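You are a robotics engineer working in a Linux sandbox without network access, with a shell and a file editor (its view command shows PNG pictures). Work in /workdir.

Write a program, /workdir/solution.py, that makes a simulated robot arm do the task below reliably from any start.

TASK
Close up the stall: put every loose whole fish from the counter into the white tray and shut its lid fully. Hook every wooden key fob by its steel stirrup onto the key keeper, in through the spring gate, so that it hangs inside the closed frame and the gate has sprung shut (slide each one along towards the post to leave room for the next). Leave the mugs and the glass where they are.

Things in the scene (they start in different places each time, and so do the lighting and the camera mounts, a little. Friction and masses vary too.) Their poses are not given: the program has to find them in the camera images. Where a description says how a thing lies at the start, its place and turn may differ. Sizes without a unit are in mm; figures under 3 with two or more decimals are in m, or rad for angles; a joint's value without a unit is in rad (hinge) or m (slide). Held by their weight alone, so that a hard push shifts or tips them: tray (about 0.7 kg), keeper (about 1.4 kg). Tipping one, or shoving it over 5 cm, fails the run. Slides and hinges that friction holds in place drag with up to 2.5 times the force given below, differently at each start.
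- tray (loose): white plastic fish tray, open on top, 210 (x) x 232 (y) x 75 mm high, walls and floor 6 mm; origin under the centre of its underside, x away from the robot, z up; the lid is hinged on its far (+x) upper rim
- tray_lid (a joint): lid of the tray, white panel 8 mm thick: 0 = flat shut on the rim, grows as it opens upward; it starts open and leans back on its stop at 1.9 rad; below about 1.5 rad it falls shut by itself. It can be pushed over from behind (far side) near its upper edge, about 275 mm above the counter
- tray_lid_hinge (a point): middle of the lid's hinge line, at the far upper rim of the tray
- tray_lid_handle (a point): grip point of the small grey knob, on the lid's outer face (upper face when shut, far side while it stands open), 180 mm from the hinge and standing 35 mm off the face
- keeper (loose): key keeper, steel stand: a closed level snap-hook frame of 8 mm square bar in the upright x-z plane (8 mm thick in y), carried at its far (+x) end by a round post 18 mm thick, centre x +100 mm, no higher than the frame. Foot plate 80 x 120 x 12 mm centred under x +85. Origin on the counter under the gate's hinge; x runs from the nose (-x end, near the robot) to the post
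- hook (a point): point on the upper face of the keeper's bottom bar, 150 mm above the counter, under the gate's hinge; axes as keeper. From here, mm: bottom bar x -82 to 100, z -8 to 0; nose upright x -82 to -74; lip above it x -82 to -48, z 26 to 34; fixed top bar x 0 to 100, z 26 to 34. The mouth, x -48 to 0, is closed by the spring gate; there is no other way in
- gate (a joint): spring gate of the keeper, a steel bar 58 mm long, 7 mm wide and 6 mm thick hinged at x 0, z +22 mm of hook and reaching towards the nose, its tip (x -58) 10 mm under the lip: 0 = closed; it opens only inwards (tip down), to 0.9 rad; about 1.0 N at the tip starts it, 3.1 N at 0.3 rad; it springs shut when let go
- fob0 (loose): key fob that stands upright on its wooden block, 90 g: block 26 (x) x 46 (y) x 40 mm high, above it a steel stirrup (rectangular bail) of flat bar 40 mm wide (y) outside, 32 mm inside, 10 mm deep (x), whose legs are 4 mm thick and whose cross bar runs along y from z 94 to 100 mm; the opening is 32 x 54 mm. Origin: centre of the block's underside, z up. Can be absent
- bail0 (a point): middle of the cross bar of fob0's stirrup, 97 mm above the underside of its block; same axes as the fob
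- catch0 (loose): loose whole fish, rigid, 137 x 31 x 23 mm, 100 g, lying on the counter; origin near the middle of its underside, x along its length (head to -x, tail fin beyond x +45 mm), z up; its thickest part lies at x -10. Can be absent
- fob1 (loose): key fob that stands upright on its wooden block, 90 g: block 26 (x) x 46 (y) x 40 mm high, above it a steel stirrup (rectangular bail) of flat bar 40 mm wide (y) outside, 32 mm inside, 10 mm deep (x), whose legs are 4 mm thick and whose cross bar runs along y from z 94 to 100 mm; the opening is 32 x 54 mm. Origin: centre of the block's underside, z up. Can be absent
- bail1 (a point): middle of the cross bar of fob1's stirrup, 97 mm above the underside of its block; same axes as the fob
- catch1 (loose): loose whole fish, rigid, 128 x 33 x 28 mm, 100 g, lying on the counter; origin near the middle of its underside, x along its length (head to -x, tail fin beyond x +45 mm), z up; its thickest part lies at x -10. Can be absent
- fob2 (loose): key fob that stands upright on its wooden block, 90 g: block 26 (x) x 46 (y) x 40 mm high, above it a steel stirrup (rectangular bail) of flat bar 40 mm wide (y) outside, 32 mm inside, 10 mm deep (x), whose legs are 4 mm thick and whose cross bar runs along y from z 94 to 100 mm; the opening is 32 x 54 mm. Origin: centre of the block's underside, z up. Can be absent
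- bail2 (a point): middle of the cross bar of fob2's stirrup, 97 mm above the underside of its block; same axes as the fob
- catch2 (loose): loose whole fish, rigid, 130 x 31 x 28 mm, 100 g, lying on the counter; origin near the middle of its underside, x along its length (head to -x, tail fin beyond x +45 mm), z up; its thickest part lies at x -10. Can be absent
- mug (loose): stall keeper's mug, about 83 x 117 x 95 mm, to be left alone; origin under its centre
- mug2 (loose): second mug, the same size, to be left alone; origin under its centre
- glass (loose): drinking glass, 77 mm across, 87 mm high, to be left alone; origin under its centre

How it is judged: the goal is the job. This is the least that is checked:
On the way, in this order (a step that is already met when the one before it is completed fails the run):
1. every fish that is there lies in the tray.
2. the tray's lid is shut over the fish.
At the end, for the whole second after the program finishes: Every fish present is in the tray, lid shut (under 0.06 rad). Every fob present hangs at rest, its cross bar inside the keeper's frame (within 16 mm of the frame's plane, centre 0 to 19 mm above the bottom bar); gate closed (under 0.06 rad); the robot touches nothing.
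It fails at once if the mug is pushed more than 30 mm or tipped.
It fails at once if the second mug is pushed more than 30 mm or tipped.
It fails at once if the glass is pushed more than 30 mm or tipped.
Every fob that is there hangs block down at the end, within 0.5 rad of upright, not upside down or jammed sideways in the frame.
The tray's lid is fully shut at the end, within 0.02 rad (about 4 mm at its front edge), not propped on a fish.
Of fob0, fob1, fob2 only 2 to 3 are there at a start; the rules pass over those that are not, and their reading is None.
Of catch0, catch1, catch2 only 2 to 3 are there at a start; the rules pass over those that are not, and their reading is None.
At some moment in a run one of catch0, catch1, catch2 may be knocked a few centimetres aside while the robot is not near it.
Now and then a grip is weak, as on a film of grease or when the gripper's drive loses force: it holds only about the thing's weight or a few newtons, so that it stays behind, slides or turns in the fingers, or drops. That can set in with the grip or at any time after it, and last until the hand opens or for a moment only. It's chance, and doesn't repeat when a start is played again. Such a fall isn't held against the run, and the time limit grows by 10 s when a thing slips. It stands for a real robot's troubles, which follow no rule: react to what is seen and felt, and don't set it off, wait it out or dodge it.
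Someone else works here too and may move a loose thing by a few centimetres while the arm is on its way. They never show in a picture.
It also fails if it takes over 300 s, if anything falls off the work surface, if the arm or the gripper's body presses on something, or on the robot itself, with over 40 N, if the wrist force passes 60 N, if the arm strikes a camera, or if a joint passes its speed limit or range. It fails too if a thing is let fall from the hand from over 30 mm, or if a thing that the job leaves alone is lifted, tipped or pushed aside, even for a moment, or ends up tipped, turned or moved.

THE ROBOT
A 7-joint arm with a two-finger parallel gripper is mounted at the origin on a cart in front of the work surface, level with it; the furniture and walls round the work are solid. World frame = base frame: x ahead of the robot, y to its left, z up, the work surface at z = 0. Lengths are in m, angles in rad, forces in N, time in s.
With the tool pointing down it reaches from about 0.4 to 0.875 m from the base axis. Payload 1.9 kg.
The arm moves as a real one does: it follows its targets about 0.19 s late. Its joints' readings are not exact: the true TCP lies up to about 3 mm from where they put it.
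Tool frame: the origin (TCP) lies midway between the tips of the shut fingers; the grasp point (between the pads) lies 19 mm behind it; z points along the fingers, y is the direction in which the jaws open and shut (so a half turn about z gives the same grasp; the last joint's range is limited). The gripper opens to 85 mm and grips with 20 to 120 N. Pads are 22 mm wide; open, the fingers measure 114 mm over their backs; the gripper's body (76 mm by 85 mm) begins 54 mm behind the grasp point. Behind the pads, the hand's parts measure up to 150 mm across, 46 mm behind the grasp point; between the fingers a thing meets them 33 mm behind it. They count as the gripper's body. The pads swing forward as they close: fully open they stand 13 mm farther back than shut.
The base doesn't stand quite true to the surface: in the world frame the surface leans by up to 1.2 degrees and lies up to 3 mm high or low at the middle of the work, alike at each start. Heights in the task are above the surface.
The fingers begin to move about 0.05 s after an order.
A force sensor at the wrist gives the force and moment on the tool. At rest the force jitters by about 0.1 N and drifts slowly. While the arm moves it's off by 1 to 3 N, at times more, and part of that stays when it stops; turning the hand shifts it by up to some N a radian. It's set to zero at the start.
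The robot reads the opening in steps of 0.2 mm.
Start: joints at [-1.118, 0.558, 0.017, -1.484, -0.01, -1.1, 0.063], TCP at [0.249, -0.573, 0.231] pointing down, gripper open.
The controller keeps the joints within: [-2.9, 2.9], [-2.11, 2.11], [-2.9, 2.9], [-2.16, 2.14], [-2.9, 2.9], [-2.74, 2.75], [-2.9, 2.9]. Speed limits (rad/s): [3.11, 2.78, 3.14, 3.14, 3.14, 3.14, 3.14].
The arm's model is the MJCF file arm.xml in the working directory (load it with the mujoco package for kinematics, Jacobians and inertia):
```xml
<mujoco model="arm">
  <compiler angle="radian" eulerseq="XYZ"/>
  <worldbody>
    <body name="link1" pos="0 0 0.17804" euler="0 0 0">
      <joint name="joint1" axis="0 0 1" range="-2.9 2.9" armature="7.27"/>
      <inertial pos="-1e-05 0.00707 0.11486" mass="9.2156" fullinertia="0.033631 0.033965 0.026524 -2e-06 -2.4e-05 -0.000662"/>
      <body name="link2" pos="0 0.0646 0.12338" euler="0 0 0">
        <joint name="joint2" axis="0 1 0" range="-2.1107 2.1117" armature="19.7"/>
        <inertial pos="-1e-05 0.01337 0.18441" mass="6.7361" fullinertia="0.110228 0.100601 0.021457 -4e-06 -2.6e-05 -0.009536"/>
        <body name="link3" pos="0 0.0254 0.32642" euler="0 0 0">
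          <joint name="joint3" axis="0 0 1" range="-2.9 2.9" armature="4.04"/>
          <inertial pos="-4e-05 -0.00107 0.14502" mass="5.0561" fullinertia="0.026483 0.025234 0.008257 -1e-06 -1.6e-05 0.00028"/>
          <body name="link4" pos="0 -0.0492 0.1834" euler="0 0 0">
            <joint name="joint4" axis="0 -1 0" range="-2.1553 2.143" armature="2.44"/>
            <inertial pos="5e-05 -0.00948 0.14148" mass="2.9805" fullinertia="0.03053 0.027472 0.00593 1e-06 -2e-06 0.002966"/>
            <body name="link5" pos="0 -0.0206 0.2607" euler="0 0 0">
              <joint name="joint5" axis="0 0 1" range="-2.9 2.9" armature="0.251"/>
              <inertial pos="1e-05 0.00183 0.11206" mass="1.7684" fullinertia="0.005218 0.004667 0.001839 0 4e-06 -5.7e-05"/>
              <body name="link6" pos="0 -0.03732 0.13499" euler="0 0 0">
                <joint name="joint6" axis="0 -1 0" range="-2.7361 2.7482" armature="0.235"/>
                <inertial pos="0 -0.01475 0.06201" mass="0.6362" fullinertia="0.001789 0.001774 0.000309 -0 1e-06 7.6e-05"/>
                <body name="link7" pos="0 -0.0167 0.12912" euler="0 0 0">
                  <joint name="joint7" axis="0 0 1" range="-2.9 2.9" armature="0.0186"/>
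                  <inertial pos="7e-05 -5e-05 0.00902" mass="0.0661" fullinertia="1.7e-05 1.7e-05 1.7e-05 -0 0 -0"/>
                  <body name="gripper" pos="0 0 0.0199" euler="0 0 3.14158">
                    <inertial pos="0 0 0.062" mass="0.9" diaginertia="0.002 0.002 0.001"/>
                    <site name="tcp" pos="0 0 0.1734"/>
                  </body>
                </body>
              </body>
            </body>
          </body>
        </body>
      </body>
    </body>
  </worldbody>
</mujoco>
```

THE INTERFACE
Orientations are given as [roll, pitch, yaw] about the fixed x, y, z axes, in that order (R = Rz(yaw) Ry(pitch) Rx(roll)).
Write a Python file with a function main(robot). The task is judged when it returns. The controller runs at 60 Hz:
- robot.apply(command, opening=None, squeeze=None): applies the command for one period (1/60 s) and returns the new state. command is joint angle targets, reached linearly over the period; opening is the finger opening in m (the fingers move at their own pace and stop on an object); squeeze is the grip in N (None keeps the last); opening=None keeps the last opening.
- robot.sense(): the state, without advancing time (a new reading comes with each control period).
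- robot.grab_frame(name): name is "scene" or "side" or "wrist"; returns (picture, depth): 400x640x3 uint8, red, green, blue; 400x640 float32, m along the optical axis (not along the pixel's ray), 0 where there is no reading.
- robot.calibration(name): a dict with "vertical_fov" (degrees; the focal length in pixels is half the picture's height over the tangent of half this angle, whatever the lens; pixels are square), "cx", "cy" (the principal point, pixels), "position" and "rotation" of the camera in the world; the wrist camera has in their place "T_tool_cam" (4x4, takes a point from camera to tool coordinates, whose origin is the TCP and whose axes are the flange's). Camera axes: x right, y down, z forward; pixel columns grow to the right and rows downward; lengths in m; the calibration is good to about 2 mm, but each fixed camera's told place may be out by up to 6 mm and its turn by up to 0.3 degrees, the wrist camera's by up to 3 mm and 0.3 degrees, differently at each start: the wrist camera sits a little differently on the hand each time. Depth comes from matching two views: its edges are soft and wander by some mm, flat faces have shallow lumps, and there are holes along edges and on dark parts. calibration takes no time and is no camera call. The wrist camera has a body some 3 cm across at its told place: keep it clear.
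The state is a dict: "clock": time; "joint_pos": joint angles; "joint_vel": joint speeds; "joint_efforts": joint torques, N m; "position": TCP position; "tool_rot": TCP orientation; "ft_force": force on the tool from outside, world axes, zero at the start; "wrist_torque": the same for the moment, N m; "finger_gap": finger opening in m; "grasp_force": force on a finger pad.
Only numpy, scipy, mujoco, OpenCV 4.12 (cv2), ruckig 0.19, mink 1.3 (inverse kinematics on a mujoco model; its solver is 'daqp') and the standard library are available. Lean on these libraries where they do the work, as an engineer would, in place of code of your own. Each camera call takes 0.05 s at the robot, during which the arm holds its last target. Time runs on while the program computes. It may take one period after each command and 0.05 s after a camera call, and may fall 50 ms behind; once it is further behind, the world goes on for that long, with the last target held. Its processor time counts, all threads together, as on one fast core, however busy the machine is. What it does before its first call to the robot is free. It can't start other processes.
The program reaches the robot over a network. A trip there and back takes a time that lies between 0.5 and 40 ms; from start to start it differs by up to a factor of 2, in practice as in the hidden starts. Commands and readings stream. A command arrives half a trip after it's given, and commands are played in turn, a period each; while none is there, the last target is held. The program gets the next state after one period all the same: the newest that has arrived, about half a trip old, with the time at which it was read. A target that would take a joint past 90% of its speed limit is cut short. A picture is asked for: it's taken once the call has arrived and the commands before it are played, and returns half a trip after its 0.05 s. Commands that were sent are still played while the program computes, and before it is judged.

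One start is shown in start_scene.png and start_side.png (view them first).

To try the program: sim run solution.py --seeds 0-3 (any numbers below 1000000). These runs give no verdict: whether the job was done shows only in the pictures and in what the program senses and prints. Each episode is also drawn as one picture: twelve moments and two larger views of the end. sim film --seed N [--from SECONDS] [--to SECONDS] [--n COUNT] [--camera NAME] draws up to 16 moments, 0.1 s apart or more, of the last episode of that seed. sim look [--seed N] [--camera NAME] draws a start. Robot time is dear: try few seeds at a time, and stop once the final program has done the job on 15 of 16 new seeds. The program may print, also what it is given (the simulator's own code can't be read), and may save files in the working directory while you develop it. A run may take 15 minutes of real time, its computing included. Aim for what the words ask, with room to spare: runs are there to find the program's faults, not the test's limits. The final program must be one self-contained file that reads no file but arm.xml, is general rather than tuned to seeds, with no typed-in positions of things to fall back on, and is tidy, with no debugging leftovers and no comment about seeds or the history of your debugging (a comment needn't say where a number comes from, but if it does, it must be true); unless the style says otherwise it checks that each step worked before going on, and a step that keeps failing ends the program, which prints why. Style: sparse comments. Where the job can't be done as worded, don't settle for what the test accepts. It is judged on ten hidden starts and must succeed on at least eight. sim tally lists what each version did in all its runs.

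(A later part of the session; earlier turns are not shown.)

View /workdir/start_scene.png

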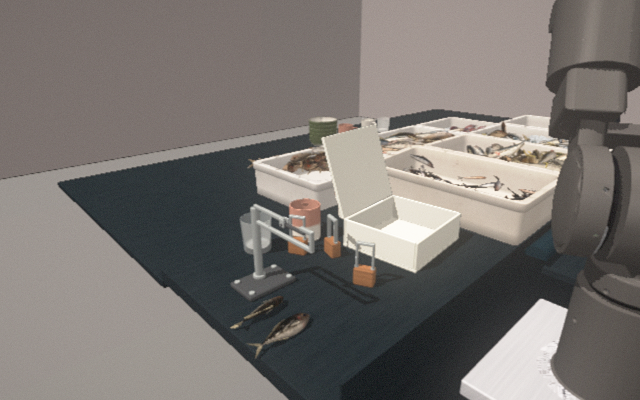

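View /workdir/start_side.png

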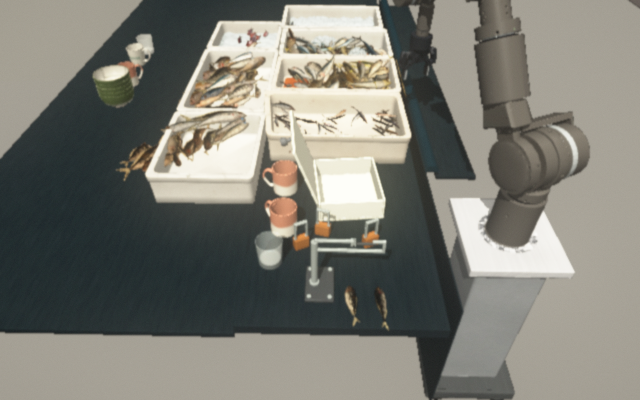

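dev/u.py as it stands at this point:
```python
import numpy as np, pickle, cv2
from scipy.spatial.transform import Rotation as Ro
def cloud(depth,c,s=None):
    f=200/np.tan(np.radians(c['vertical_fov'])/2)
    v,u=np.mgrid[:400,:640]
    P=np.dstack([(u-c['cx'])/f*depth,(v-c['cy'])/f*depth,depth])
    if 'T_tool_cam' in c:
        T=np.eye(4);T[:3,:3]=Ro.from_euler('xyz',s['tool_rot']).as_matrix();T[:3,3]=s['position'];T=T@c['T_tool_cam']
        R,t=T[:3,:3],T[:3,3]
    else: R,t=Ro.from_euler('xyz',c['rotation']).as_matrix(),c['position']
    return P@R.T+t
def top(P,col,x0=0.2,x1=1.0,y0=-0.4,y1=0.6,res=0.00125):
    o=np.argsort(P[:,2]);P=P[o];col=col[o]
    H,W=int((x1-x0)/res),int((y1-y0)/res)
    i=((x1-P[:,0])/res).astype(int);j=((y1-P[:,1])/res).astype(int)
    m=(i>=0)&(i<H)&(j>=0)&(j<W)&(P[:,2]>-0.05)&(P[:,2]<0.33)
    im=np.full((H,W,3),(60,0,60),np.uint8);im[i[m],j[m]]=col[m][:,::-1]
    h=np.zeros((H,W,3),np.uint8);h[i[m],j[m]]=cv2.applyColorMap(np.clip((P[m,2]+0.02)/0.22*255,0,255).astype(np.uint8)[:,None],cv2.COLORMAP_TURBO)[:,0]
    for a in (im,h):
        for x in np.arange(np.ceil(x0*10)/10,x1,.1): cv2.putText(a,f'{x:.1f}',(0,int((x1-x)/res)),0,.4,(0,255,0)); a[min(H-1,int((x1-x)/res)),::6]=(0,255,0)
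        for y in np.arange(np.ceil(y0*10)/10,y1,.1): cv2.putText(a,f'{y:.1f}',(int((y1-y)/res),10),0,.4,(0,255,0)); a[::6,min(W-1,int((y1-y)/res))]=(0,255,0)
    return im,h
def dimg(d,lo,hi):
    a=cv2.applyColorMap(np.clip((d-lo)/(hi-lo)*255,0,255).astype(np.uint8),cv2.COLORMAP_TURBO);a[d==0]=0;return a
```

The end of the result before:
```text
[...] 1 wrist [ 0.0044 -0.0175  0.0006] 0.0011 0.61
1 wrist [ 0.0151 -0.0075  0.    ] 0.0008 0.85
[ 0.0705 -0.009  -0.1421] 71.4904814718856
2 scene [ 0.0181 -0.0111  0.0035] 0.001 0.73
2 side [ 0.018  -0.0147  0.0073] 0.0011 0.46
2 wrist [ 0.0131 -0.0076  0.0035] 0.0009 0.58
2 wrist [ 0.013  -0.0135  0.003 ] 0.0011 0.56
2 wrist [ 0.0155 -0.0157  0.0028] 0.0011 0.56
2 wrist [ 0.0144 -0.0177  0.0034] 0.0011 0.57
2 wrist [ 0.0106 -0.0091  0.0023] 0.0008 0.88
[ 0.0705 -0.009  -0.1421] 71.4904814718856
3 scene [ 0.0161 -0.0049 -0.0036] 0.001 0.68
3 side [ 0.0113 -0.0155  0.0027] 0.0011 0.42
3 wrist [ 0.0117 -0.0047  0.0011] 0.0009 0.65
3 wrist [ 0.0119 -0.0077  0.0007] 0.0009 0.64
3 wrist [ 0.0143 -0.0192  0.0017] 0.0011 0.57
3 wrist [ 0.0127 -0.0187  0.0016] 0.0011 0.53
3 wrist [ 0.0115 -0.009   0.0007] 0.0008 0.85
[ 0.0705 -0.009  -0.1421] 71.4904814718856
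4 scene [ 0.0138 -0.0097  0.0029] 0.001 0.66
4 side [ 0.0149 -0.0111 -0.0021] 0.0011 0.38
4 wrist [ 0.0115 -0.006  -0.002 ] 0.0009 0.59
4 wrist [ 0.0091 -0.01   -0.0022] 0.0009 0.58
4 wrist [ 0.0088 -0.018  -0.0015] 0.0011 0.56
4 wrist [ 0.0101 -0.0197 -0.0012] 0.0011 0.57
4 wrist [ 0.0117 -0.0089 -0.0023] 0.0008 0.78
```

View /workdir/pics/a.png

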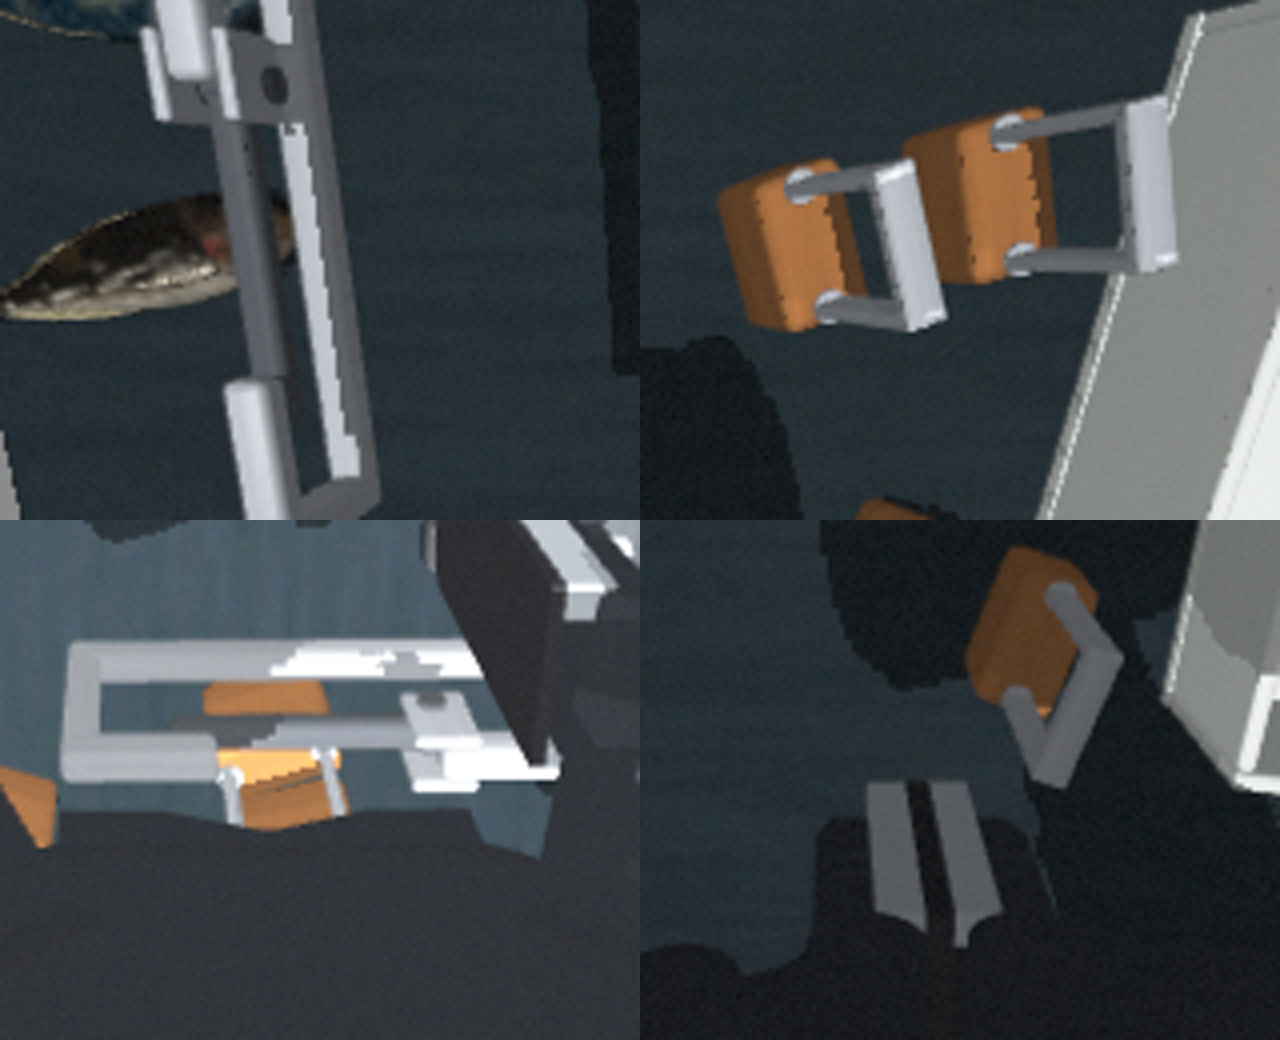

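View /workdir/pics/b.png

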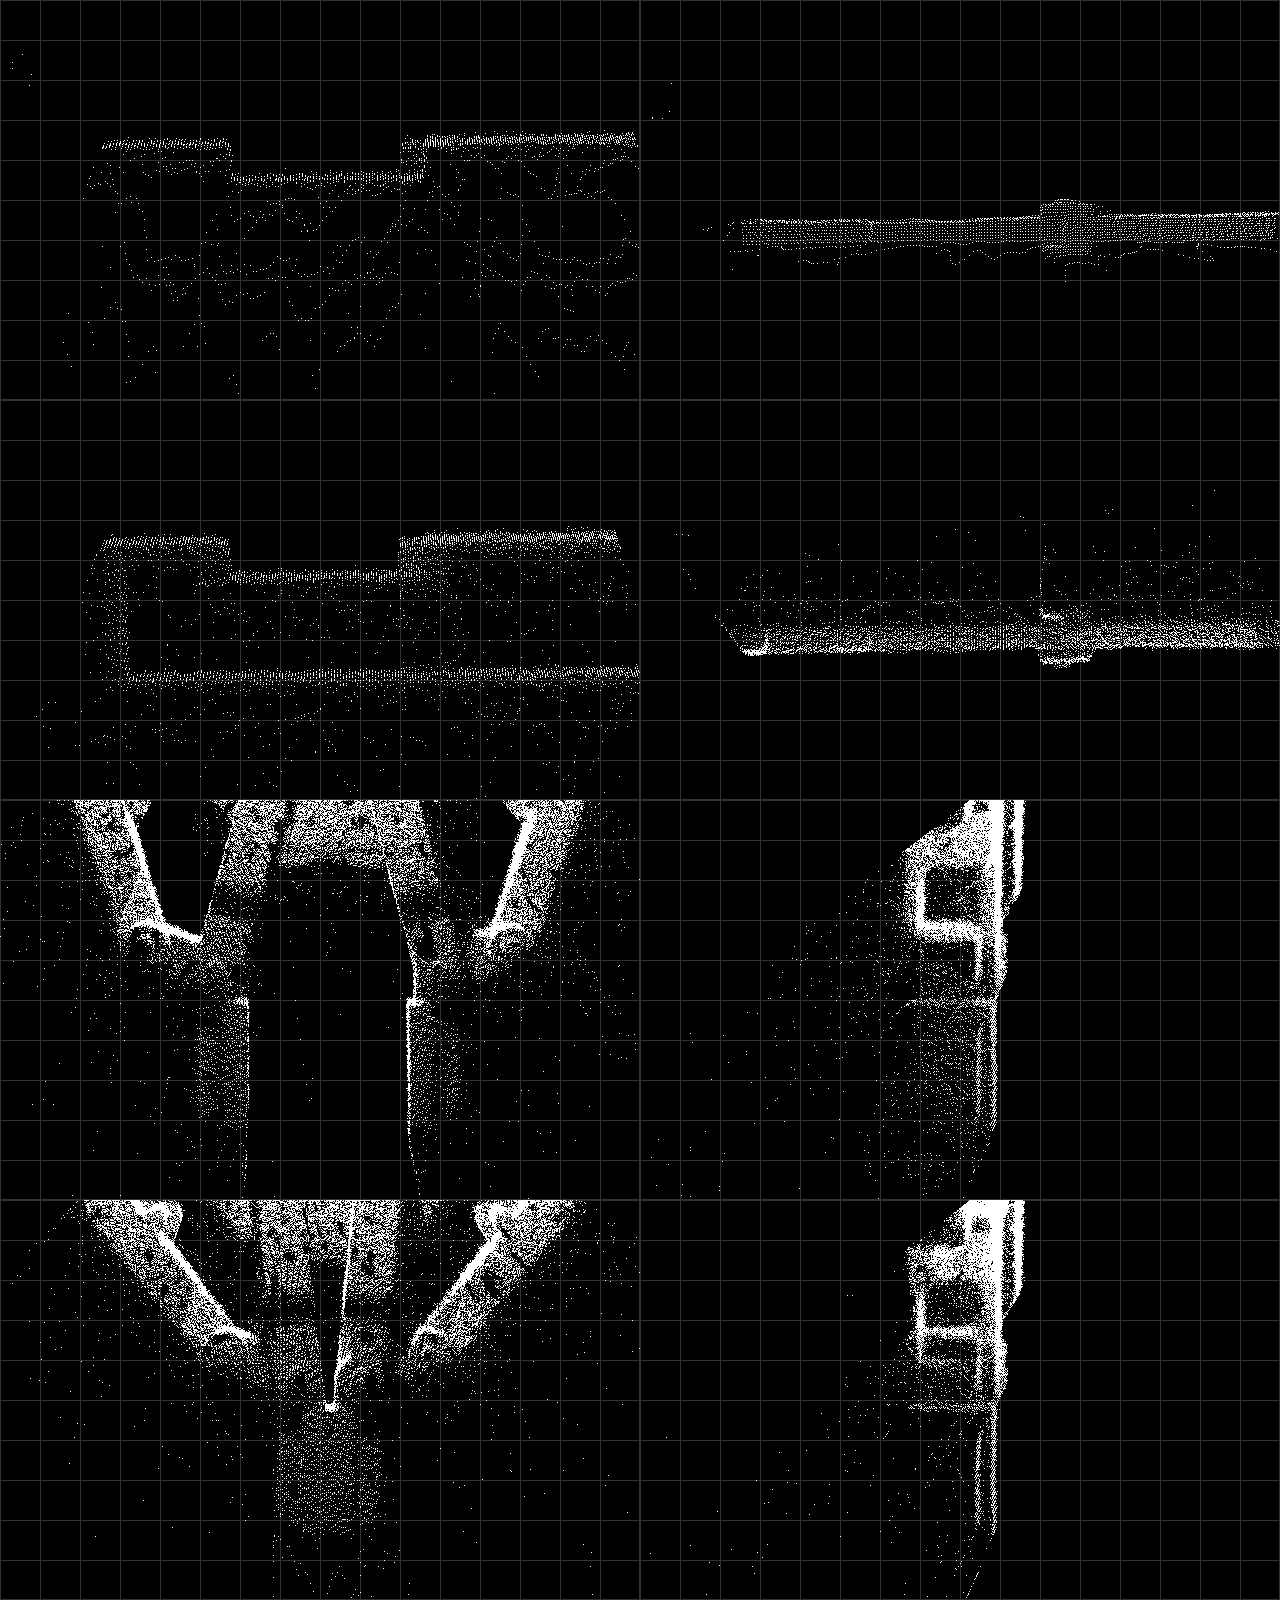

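```bash
cd /workdir; python -c "
import sys;sys.path.insert(0,'dev')
from u import *
rows=[]
for i in (0,4):
  d=pickle.load(open(f'data/s{i}.pkl','rb'));r=[]
  for k in (3,7):
    n,(im,de),c,s=d[k];P=cloud(de,c,s);h=P[...,2]-(.012*(P[...,0]-.5)-.009*(P[...,1]-.1));h[de==0]=0
    r.append(dimg(h,-.012,.012))
  rows.append(np.hstack(r))
cv2.imwrite('pics/b.png',np.vstack(rows))
"
```

View /workdir/pics/b.png

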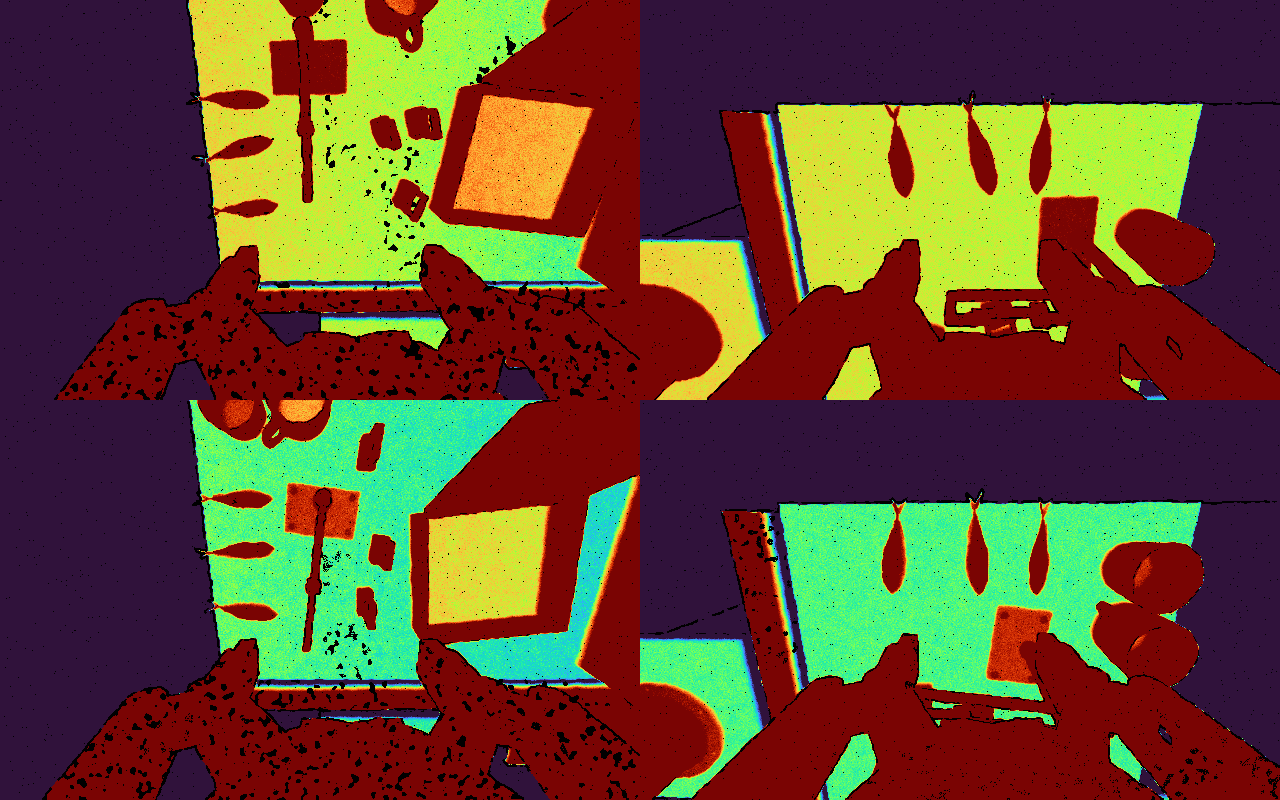

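```bash
cd /workdir; cat > dev/p1.py <<'E'
"""Close up the stall: fish into the tray, lid shut, key fobs onto the keeper.

Poses are 4x4 matrices in the counter's frame: the world frame levelled so that z is the
height above the counter. Everything is measured with the wrist camera just before it is used.
"""
import itertools

import cv2
import mink
import mujoco
import numpy as np
from ruckig import InputParameter, Ruckig, Trajectory
from scipy import ndimage
from scipy.optimize import least_squares
from scipy.spatial.transform import Rotation

DT = 1 / 60
MM = 1e-3
WORK_LO, WORK_HI = np.array([0.27, -0.33]), np.array([0.80, 0.40])
TRAVEL_Z = 0.225  # fingertips clear of the keeper
HIGH_Z = 0.33  # fingertips clear of the open lid

# Shapes are lists of boxes, each [low corner, high corner].
FOB = MM * np.array([
    [[-13, -23, 0], [13, 23, 40]],
    [[-5, -20, 94], [5, 20, 100]],
    [[-5, -20, 40], [5, -16, 94]],
    [[-5, 16, 40], [5, 20, 94]]])
KEEPER = MM * np.array([
    [[-82, -4, 142], [100, 4, 184]],
    [[91, -9, 0], [109, 9, 184]],
    [[45, -60, 0], [125, 60, 14]]])
TRAY_HALF = MM * np.array([105, 116])
RIM_Z, WALL, LID_LENGTH, LID_THICK = 0.075, 0.006, 0.210, 0.008
HOOK_Z, GATE_TOP, FRAME_TOP, LIP_END = 0.150, 0.175, 0.184, -0.048
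BAR_UNDERSIDE = 0.094


class Failed(Exception):
    """A step did not work."""


# ---------------------------------------------------------------- geometry

def pose(x=0.0, y=0.0, z=0.0, roll=0.0, pitch=0.0, yaw=0.0):
    T = np.eye(4)
    T[:3, :3] = Rotation.from_euler("xyz", [roll, pitch, yaw]).as_matrix()
    T[:3, 3] = x, y, z
    return T


def down(x, y, z, yaw=0.0):
    return pose(x, y, z, roll=np.pi, yaw=yaw)


def at_height(T, z):
    T = T.copy()
    T[2, 3] = z
    return T


def inv(T):
    return np.linalg.inv(T)


def local(T, points):
    return (points - T[:3, 3]) @ T[:3, :3]


def yaw_of(T):
    return np.arctan2(T[1, 0], T[0, 0])


def apart(A, B):
    """Distance and angle between two poses."""
    return (np.linalg.norm(A[:3, 3] - B[:3, 3]),
            Rotation.from_matrix(A[:3, :3].T @ B[:3, :3]).magnitude())


def between(values, lo, hi):
    return (values > lo) & (values < hi)


def thin(points, count):
    return points[::len(points) // count + 1]


def distance(boxes, points):
    """Signed distance from each point to the nearest box."""
    d = np.maximum(boxes[:, None, 0] - points, points - boxes[:, None, 1])
    return (np.linalg.norm(np.maximum(d, 0), axis=2) + np.minimum(d.max(axis=2), 0)).min(axis=0)


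def refine(residual, points, T, free):
    """Robust fit of the pose T, moved along the named axes, to the points near its surface."""
    for reach in (8 * MM, 3 * MM):
        near = thin(points[abs(residual(local(T, points))) < reach], 900)
        if len(near) < 20:
            break

        def moved(v, start=T):
            return start @ pose(**dict(zip(free, v)))

        def cost(v):
            return np.r_[residual(local(moved(v), near)), 0.02 * v] / MM

        T = moved(least_squares(cost, np.zeros(len(free)), loss="cauchy", f_scale=reach / MM / 3,
                                x_scale="jac", max_nfev=15).x)
    return T


def cells(points, size):
    """Grid indices of points in the work area, and an empty grid."""
    index = tuple(((points[:, :2] - WORK_LO) / size).astype(int).T)
    return index, np.zeros(((WORK_HI - WORK_LO) / size).astype(int) + 1, np.float32)


def clusters(points, size=4 * MM, least=40):
    index, grid = cells(points, size)
    grid[index] = 1
    labels = ndimage.label(grid, np.ones((3, 3)))[0][index]
    return [points[labels == k] for k in np.flatnonzero(np.bincount(labels) >= least)]


def in_work_area(points):
    return ((points[:, :2] > WORK_LO) & (points[:, :2] < WORK_HI)).all(axis=1)


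# ---------------------------------------------------------------- perception

class View:
    """One wrist picture as points, without the hand itself and the soft edges of the depth."""

    def __init__(self, picture, depth, calibration, tool, gap):
        focal = depth.shape[0] / 2 / np.tan(np.radians(calibration["vertical_fov"]) / 2)
        kernel = np.ones((3, 3), np.uint8)
        spread = cv2.dilate(depth, kernel) - cv2.erode(np.where(depth > 0, depth, 9), kernel)
        row, col = np.nonzero(between(depth, 0.05, 0.9) & (spread < 0.003 + 0.03 * depth))
        z = depth[row, col]
        rays = np.c_[(col - calibration["cx"]) / focal * z, (row - calibration["cy"]) / focal * z, z]
        in_tool = local(inv(calibration["T_tool_cam"]), rays)
        x, y, z = abs(in_tool[:, 0]), abs(in_tool[:, 1]), in_tool[:, 2]
        hand = (y < 0.09) & (((x < 0.05) & (z < -0.06))
                             | ((x < 0.028) & (z < 0.006) & (y > gap / 2 - 0.005)))
        points = local(inv(tool), in_tool)
        keep = ~hand & (points[:, 2] > -0.03)
        hue, saturation, value = cv2.cvtColor(picture, cv2.COLOR_RGB2HSV)[row[keep], col[keep]].T
        self.tool = tool
        self.all = points[keep]
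        raised = self.all[:, 2] > 0.007
        self.obstacles = self.all[raised]
        work = raised & in_work_area(self.all)
        self.points = self.all[work]
        self.wood = (between(hue, 7, 21) & (saturation > 125) & (value > 30))[work]


def find_counter(points):
    """Pose of the counter's surface: the lowest large plane in the work area."""
    points = thin(points[in_work_area(points) & (abs(points[:, 2]) < 0.02)], 6000)
    if len(points) < 500:
        raise Failed("the counter is not in sight")
    A = np.c_[points[:, :2], np.ones(len(points))]
    triples = np.random.default_rng(0).integers(len(points), size=(200, 3))
    planes = (np.linalg.pinv(A[triples]) @ points[triples, 2, None])[..., 0]
    height = points[:, 2] - planes @ A.T
    plane = planes[np.argmax((abs(height) < 2 * MM).sum(1) - 3 * (height < -3 * MM).sum(1))]
    for _ in range(3):
        on = abs(A @ plane - points[:, 2]) < 2.5 * MM
        plane = np.linalg.lstsq(A[on], points[on, 2], rcond=None)[0]
    return pose(z=plane[2], roll=plane[1], pitch=-plane[0])


def rim_offset(points):
    return (abs(points[:, :2]) - (TRAY_HALF - WALL / 2)).max(axis=1)


def find_tray(points):
    """Pose of the open tray, from its rim."""
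    rim = points[between(points[:, 2], RIM_Z - 5 * MM, RIM_Z + 5 * MM)]
    size, radius = 4 * MM, 42
    index, grid = cells(rim, size)
    grid[index] = 1
    offsets = np.mgrid[-radius:radius + 1, -radius:radius + 1, :1].reshape(3, -1).T * size
    best = (0, None)
    for yaw in np.arange(-0.6, 0.61, 0.03):
        ring = abs(rim_offset(local(pose(yaw=yaw), offsets))) < size
        score = cv2.filter2D(grid, -1, ring.reshape(2 * radius + 1, -1).astype(np.float32) / ring.sum(),
                             borderType=cv2.BORDER_CONSTANT)
        if score.max() > best[0]:
            centre = WORK_LO + (np.array(np.unravel_index(score.argmax(), score.shape)) + 0.5) * size
            best = score.max(), pose(*centre, yaw=yaw)
    if best[0] < 0.3:
        raise Failed("the tray is not in sight")
    return refine(rim_offset, rim, best[1], ("x", "y", "yaw"))


def over_tray(tray, points, margin):
    return (abs(local(tray, points)[:, :2]) < TRAY_HALF + margin).all(axis=1)


def lid_angle(tray, points):
    """Angle of the lid, from its outer face when nearly shut and its inner face when open."""
    p = local(tray @ pose(TRAY_HALF[0], 0, RIM_Z), points)
    p = p[between(abs(p[:, 1]), 0.03, 0.09) & between(np.hypot(p[:, 0], p[:, 2]), 0.04, 0.18)]
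    angles = np.arctan2(p[:, 2], -p[:, 0])
    on_lid = between(angles, -0.02, 2.1)
    if on_lid.sum() < 200:
        raise Failed("the lid is not in sight")
    if np.median(angles[on_lid]) > 0.5:
        return np.median(angles[on_lid])
    return np.arctan(np.polyfit(-p[on_lid, 0], p[on_lid, 2], 1)[0])


def find_keeper(points):
    """Pose of the keeper, from the line of its top and the step from the lip down to the gate."""
    top = points[between(points[:, 2], GATE_TOP - 5 * MM, FRAME_TOP + 6 * MM)]
    if len(top) < 60:
        raise Failed("the keeper is not in sight")
    best = (0, None)
    for yaw in np.arange(-0.8, 0.8, 0.02):
        across = local(pose(yaw=yaw), top)[:, 1]
        counts, edges = np.histogram(across, np.arange(-1.2, 1.2, 2 * MM))
        counts = ndimage.uniform_filter1d(counts.astype(float), 5)
        if counts.max() > best[0]:
            best = counts.max(), pose(yaw=yaw) @ pose(y=edges[counts.argmax()] + MM)
    T = best[1]
    for _ in range(2):
        p = local(T, top)
        slope, offset = np.polyfit(*p[abs(p[:, 1]) < 7 * MM, :2].T, 1)
        T = T @ pose(y=offset, yaw=np.arctan(slope))
    p = local(T, top)
    x, _, z = p[abs(p[:, 1]) < 2.5 * MM].T
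    level = np.percentile(z, 85)
    high = z > level - 4.5 * MM
    origins = np.arange(x.min() - 0.02, x.max() + 0.02, MM)
    s = x - origins[:, None]
    mouth = between(s, LIP_END, 0)
    origin = origins[(between(s, -0.083, 0.11) & (mouth != high)).sum(axis=1).argmax()]
    near = abs(x - origin - LIP_END) < 0.02
    lip, gate = near & high, near & ~high
    if min(lip.sum(), gate.sum()) < 8:
        raise Failed("the keeper's mouth is not in sight")
    steps = np.sort(x[near])
    wrong = (x[lip] > steps[:, None]).sum(axis=1) + (x[gate] <= steps[:, None]).sum(axis=1)
    return T @ pose(x=steps[wrong.argmin()] - LIP_END, z=np.median(z[lip]) - FRAME_TOP)


def gate_angle(keeper, points):
    p = local(keeper, points)
    p = p[(abs(p[:, 1]) < 3 * MM) & between(p[:, 0], -0.042, -0.022)
          & between(p[:, 2], HOOK_Z + 4 * MM, GATE_TOP + 4 * MM)]
    if len(p) < 8:
        raise Failed("the gate is not in sight")
    return np.median(np.arctan2(GATE_TOP - p[:, 2], -p[:, 0]))


def find_hung_fobs(keeper, points):
    """(x, height of the underside above the bottom bar) of each cross bar on the keeper, post first."""
    p = local(keeper, points)
    p = p[between(abs(p[:, 1]), 0.0105, 0.024) & between(p[:, 0], -0.09, 0.09)
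          & between(p[:, 2], HOOK_Z, FRAME_TOP + 0.014)]
    p = p[np.argsort(-p[:, 0])]
    bars = []
    for bar in np.split(p, np.flatnonzero(np.diff(p[:, 0]) < -5 * MM) + 1):
        if len(bar) >= 25:
            top = np.percentile(bar[:, 2], 80)
            bars.append((bar[bar[:, 2] > top - 3 * MM, 0].mean(), top - 0.006 - HOOK_Z))
    return bars


def fob_surface(points):
    return distance(FOB, points)


def find_fobs(view):
    """Poses of the fobs on the counter, standing or lying."""
    fobs = []
    for wood in clusters(view.points[view.wood & (view.points[:, 2] < 0.065)]):
        top = np.percentile(wood[:, 2], 90)
        face = wood[wood[:, 2] > top - 4 * MM, :2]
        centre, sides, angle = cv2.minAreaRect(face.astype(np.float32))
        if not (0.03 < max(sides) < 0.06 and min(sides) > 0.014):
            continue
        near = thin(view.points[np.linalg.norm(view.points[:, :2] - centre, axis=1) < 0.095], 6000)
        guesses = [pose(*centre, top - half, yaw=np.radians(angle + 90 * k)) @ rest @ pose(z=-0.02)
                   for half, rest in ((0.02, pose()), (0.013, pose(pitch=np.pi / 2)),
                                      (0.023, pose(roll=np.pi / 2)))
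                   for k in range(4)]
        T = max(guesses, key=lambda G: (abs(fob_surface(local(G, near))) < 3 * MM).sum())
        free = ("x", "y", "z", "yaw") if standing(T) else ("x", "y", "z", "roll", "pitch", "yaw")
        T = refine(fob_surface, near, T, free)
        explained = (abs(fob_surface(local(T, wood))) < 3 * MM).mean()
        on_bar = (abs(distance(FOB[1:2], local(T, near))) < 3 * MM).sum()
        if explained > 0.8 and on_bar >= 5 and all(apart(T, F)[0] > 0.02 for F in fobs):
            fobs.append(T)
    return fobs


def standing(fob):
    return fob[2, 2] > 0.9


def find_held_fob(view, expected):
    """Pose in the tool frame of the fob between the pads, which leave it free in x, z and pitch."""
    p = local(view.tool, view.points)
    p = p[between(abs(p[:, 1]), 0.008, 0.015) & (np.linalg.norm(p, axis=1) < 0.12)]
    sample = thin(p, 300)
    bar = expected @ pose(z=0.097)
    guesses = [bar @ pose(x=x, z=z, pitch=pitch) @ pose(z=-0.097) for x, z, pitch in itertools.product(
        (0, -0.006, 0.006), (0, -0.007, 0.007, -0.014, 0.014), (0, -0.1, 0.1, -0.2, 0.2, -0.35, 0.35))]
    T = max(guesses, key=lambda G: (abs(fob_surface(local(G, sample))) < 3 * MM).sum())
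    T = refine(fob_surface, p, T, ("x", "z", "pitch"))
    seen = [(abs(distance(FOB[k:k + 1], local(T, p))) < 2 * MM).sum() for k in (0, 1)]
    return T if min(seen) >= 30 else None


def find_fish(points):
    """Poses of the fish-shaped lumps among the points: centre of bulk, long axis, underside."""
    index, tall = cells(points, 3 * MM)
    np.maximum.at(tall, index, between(points[:, 2], 0.058, 0.11))
    low = points[(points[:, 2] < 0.058) & ~ndimage.binary_dilation(tall, iterations=2)[index]]
    fish = []
    pending = [(lump, 0.009) for lump in clusters(low[low[:, 2] > 0.009], 3 * MM)]
    while pending:
        lump, level = pending.pop()
        index, grid = cells(lump, 3 * MM)
        np.maximum.at(grid, index, lump[:, 2])
        xy, heights = WORK_LO + (np.argwhere(grid) + 0.5) * 3 * MM, grid[grid > 0]
        if len(xy) < 50:
            continue
        top = np.percentile(heights, 97)
        weights = np.maximum(heights - (top - 0.022), 1e-4)
        axis = np.linalg.eigh(np.cov(xy.T, aweights=weights))[1][:, 1]
        T = pose(*np.average(xy, axis=0, weights=weights), max(0, top - 0.032),
                 yaw=np.arctan2(axis[1], axis[0]))
        length, width = np.ptp(local(T, lump)[:, :2], axis=0)
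        if width > 0.045 or length > 0.16:
            # Things that touch come apart higher up.
            pending += [(part, level + 0.004) for part in clusters(lump[lump[:, 2] > level + 0.004], 3 * MM)]
        elif length > 0.055 and width > 0.012 and top > 0.017:
            fish.append(T)
    return fish
E
cat > dev/t1.py <<'E'
import sys,pickle,time;sys.path.insert(0,'dev')
from p1 import *
np.set_printoptions(precision=4,suppress=True)
def V(r,C=np.eye(4)):
    n,(im,de),c,s=r;return View(im,de,c,inv(C)@pose(*s['position'],*s['tool_rot']),s['finger_gap'])
f=lambda T:np.r_[T[:3,3],yaw_of(T)]
for i in range(5):
    d=pickle.load(open(f'data/s{i}.pkl','rb'))
    C=find_counter(np.vstack([V(d[k]).all for k in (2,3)]));print('seed',i,C[2])
    for k in (2,3,4,5,7):
        t=time.time();v=V(d[k],C);o=[]
        P=v.points
        try: T=find_tray(P);o+=['tray',f(T)];P=P[~over_tray(T,P,.004)];o+=[round(lid_angle(T,v.points),2)]
        except Failed as e:o+=['-']
        try: K=find_keeper(P);P=P[distance(KEEPER,local(K,P))>.004];o+=['keeper',f(K),round(gate_angle(K,v.points),3),find_hung_fobs(K,v.points)]
        except Failed as e:o+=['-']
        F=find_fobs(v)
        for T in F:P=P[fob_surface(local(T,P))>.004]
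        print(k,*o);print('    fobs',*[f(T) for T in F]);print('    fish',*[f(T) for T in find_fish(P)],round(time.time()-t,2))
E
OMP_NUM_THREADS=1 python dev/t1.py
```

```text
seed 0 [ 0.0113 -0.0016  0.9999 -0.0038]
2 tray [ 0.4956 -0.1714  0.     -0.1141] 1.89 keeper [ 0.5542  0.1692 -0.0003  0.0083] -0.022 []
    fobs [0.436  0.0079 0.0006 1.2148] [0.5439 0.0541 0.0007 1.9414] [ 0.5579 -0.0016  0.0006  1.8256]
    fish [0.4068 0.279  0.     1.6665] 0.27
3 tray [ 0.4964 -0.1691  0.     -0.1151] 1.9 keeper [ 0.5571  0.1724 -0.0009  0.0152] 0.012 []
    fobs [ 0.4366  0.0074 -0.0008  1.2421] [ 0.5466  0.0539 -0.0009  1.9418] [ 0.5593 -0.0017 -0.0006  1.8463]
    fish [0.5946 0.2879 0.     1.5277] [0.5182 0.2845 0.     1.8403] [0.4084 0.2826 0.     1.6695] 0.26
4 tray [ 0.4978 -0.1699  0.     -0.1123] - keeper [ 0.5578  0.1725 -0.0014  0.0166] -0.001 []
    fobs [ 0.4367  0.0074 -0.0012  1.2151] [ 0.545   0.0531 -0.0011  1.9442] [ 0.5596 -0.0022 -0.0011  1.8406]
    fish [0.5947 0.2872 0.     1.5239] [0.5178 0.2854 0.     1.8521] [0.4085 0.282  0.     1.6625] 0.25
5 tray [ 0.4961 -0.1701  0.     -0.114 ] 1.89 keeper [ 0.5572  0.1699 -0.0011  0.0163] -0.009 []
    fobs [ 0.4367  0.0065 -0.0005  1.2299] [ 0.5586 -0.0027 -0.0004  1.8518]
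    fish [0.5943 0.2985 0.     1.4859] [0.5158 0.2915 0.     1.883 ] [0.408  0.2811 0.     1.6513] 0.22
7 - keeper [ 0.561   0.1743 -0.0018  0.0275] -0.011 []
    fobs
    fish [0.5983 0.2868 0.     1.5303] [0.5216 0.2845 0.     1.8437] [0.4124 0.2809 0.     1.6741] 0.11
seed 1 [ 0.0131 -0.0082  0.9999 -0.0056]
2 tray [ 0.4392 -0.1882  0.     -0.0994] 1.88 keeper [ 0.5055  0.1355 -0.0014 -0.0722] -0.015 []
    fobs [ 0.4177  0.0578 -0.0004  1.8389] [ 0.4629 -0.0102 -0.0002  1.4073] [ 0.6008  0.0016 -0.0006  1.4064]
    fish [0.609  0.3    0.     1.9415] [0.4977 0.3032 0.     1.8011] 0.25
3 tray [ 0.4394 -0.1866  0.     -0.0988] 1.88 keeper [ 0.5086  0.1394 -0.0002 -0.0658] 0.002 []
    fobs [0.4189 0.0569 0.0001 1.8249] [ 0.4629 -0.0102  0.0001  1.3817] [0.5995 0.002  0.0001 1.4271]
    fish [0.7263 0.1357 0.     1.5534] [0.6148 0.2867 0.     1.9293] [0.5009 0.2743 0.     1.6853] [0.4013 0.2893 0.     1.605 ] 0.26
4 tray [ 0.439  -0.1867  0.     -0.0961] - keeper [ 0.5075  0.1406 -0.0009 -0.0676] -0.016 []
    fobs [ 0.4188  0.0579 -0.0001  1.8544] [ 0.4627 -0.0095 -0.0002  1.4062] [ 0.6003  0.0022 -0.0001  1.3994]
    fish [0.614  0.2881 0.     1.9324] [0.5008 0.2739 0.     1.6719] [0.4011 0.2907 0.     1.6169] 0.25
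5 tray [ 0.4383 -0.1871  0.     -0.0998] 1.88 keeper [ 0.5072  0.1374 -0.0008 -0.0754] -0.002 []
    fobs [ 0.418   0.0599 -0.0002  1.8193] [ 0.4627 -0.0108 -0.0002  1.4   ] [ 0.6     0.0012 -0.0002  1.3952]
    fish [0.6138 0.2862 0.     1.9289] [0.5004 0.2749 0.     1.6616] [0.4011 0.2885 0.     1.6139] 0.28
7 - -
    fobs
    fish [0.6184 0.2891 0.     1.9327] [0.506  0.2749 0.     1.6678] [0.406  0.2906 0.     1.6048] 0.11
seed 2 [ 0.0114 -0.0038  0.9999 -0.0028]
2 tray [ 0.5001 -0.1306  0.      0.0233] 1.89 keeper [ 0.5271  0.1657 -0.001   0.0666] -0.023 []
    fobs [0.4759 0.0942 0.0004 1.4439] [0.5898 0.0484 0.0002 1.6304]
    fish 0.22
3 tray [ 0.5014 -0.1266  0.      0.0204] 1.89 keeper [ 0.5304  0.1697 -0.0011  0.07  ] -0.007 []
    fobs [ 0.5924  0.0488 -0.0006  1.6164]
    fish [0.6125 0.2898 0.     1.7235] [0.4234 0.2829 0.     1.7383] 0.18
4 tray [ 0.5009 -0.1273  0.      0.0243] 1.89 keeper [ 0.5305  0.1701 -0.0014  0.0709] 0.003 []
    fobs [ 0.4765  0.0944 -0.0011  1.4491] [ 0.5914  0.0489 -0.0012  1.6007]
    fish [0.6121 0.291  0.     1.7275] [0.4115 0.3023 0.     1.7308] 0.2
5 tray [ 0.4998 -0.1275  0.      0.0201] 1.89 keeper [ 0.5294  0.1672 -0.0014  0.0723] -0.005 []
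    fobs
    fish [0.6103 0.2988 0.     1.6807] [0.4112 0.3015 0.     1.7198] 0.14
7 - keeper [ 0.5318  0.1729 -0.0019  0.0711] -0.003 []
    fobs
    fish [0.6134 0.2928 0.     1.7249] [0.4128 0.3048 0.     1.7394] 0.11
seed 3 [ 0.0116 -0.0047  0.9999 -0.0047]
2 tray [ 0.4891 -0.1017  0.      0.1082] 1.89 keeper [ 0.5164  0.1842 -0.0008  0.0133] -0.014 []
    fobs [0.4521 0.098  0.0002 1.4858]
    fish 0.18
3 tray [ 0.4912 -0.0982  0.      0.1095] 1.89 keeper [ 0.5187  0.1874 -0.0006  0.0174] -0.002 []
    fobs [ 0.4535  0.0979 -0.0005  1.4963] [ 0.6096  0.0647 -0.0004  1.3392]
    fish [0.4945 0.2952 0.     1.4971] [0.4179 0.2876 0.     1.4275] 0.2
4 tray [ 0.4907 -0.0984  0.      0.1141] 1.89 keeper [ 0.5196  0.1877 -0.0007  0.0159] -0.003 []
    fobs [ 0.4533  0.0983 -0.0006  1.4641] [ 0.6113  0.0646 -0.0005  1.3187]
    fish [0.4951 0.2952 0.     1.4933] [0.4184 0.2886 0.     1.4362] 0.21
5 tray [ 0.4895 -0.0988  0.      0.1084] 1.89 keeper [ 0.5193  0.1853 -0.0009  0.0191] -0.017 []
    fobs [ 0.4529  0.0982 -0.0003  1.4736]
    fish [0.4941 0.3167 0.     1.2247] [0.4217 0.3092 0.     1.5658] 0.17
7 - keeper [ 0.5201  0.1868 -0.0014  0.0135] -0.013 []
    fobs
    fish [0.4964 0.2916 0.     1.4824] [0.4196 0.2856 0.     1.4314] 0.11
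seed 4 [ 0.0113 -0.0048  0.9999 -0.0076]
2 tray [ 0.4805 -0.1219  0.      0.1106] 1.89 keeper [ 0.4869  0.1612 -0.0008 -0.1197] -0.014 []
    fobs [0.4221 0.0769 0.0001 1.579 ] [0.5132 0.0577 0.0002 1.4611]
    fish 0.23
3 tray [ 0.4827 -0.1185  0.      0.1111] 1.88 keeper [ 0.4907  0.164  -0.0005 -0.1118] 0.008 []
    fobs [ 0.4232  0.0754 -0.0003  1.5812] [ 0.5167  0.0562 -0.0004  1.4512]
    fish [0.5955 0.2819 0.     1.5404] [0.5134 0.283  0.     1.6409] [0.401  0.2847 0.     1.4524] 0.2
4 tray [ 0.4822 -0.119   0.      0.1147] 1.88 keeper [ 0.4905  0.1647 -0.0007 -0.1092] -0.002 []
    fobs [ 0.4237  0.0768 -0.0005  1.5915] [ 0.5162  0.0571 -0.0004  1.4717]
    fish [0.5954 0.2825 0.     1.5438] [0.5135 0.2847 0.     1.6526] [0.4012 0.2836 0.     1.4345] 0.21
5 tray [ 0.481  -0.1192  0.      0.1131] 1.89 keeper [ 0.4904  0.1619 -0.0006 -0.1211] -0.014 []
    fobs [ 0.423   0.0784 -0.0002  1.5621]
    fish [0.5952 0.2817 0.     1.5379] [0.5125 0.2851 0.     1.6583] [0.4017 0.288  0.     1.4414] 0.17
7 - -
    fobs
    fish [0.5977 0.2831 0.     1.5491] [0.5149 0.2861 0.     1.6329] [0.4036 0.285  0.     1.4388] 0.1
```

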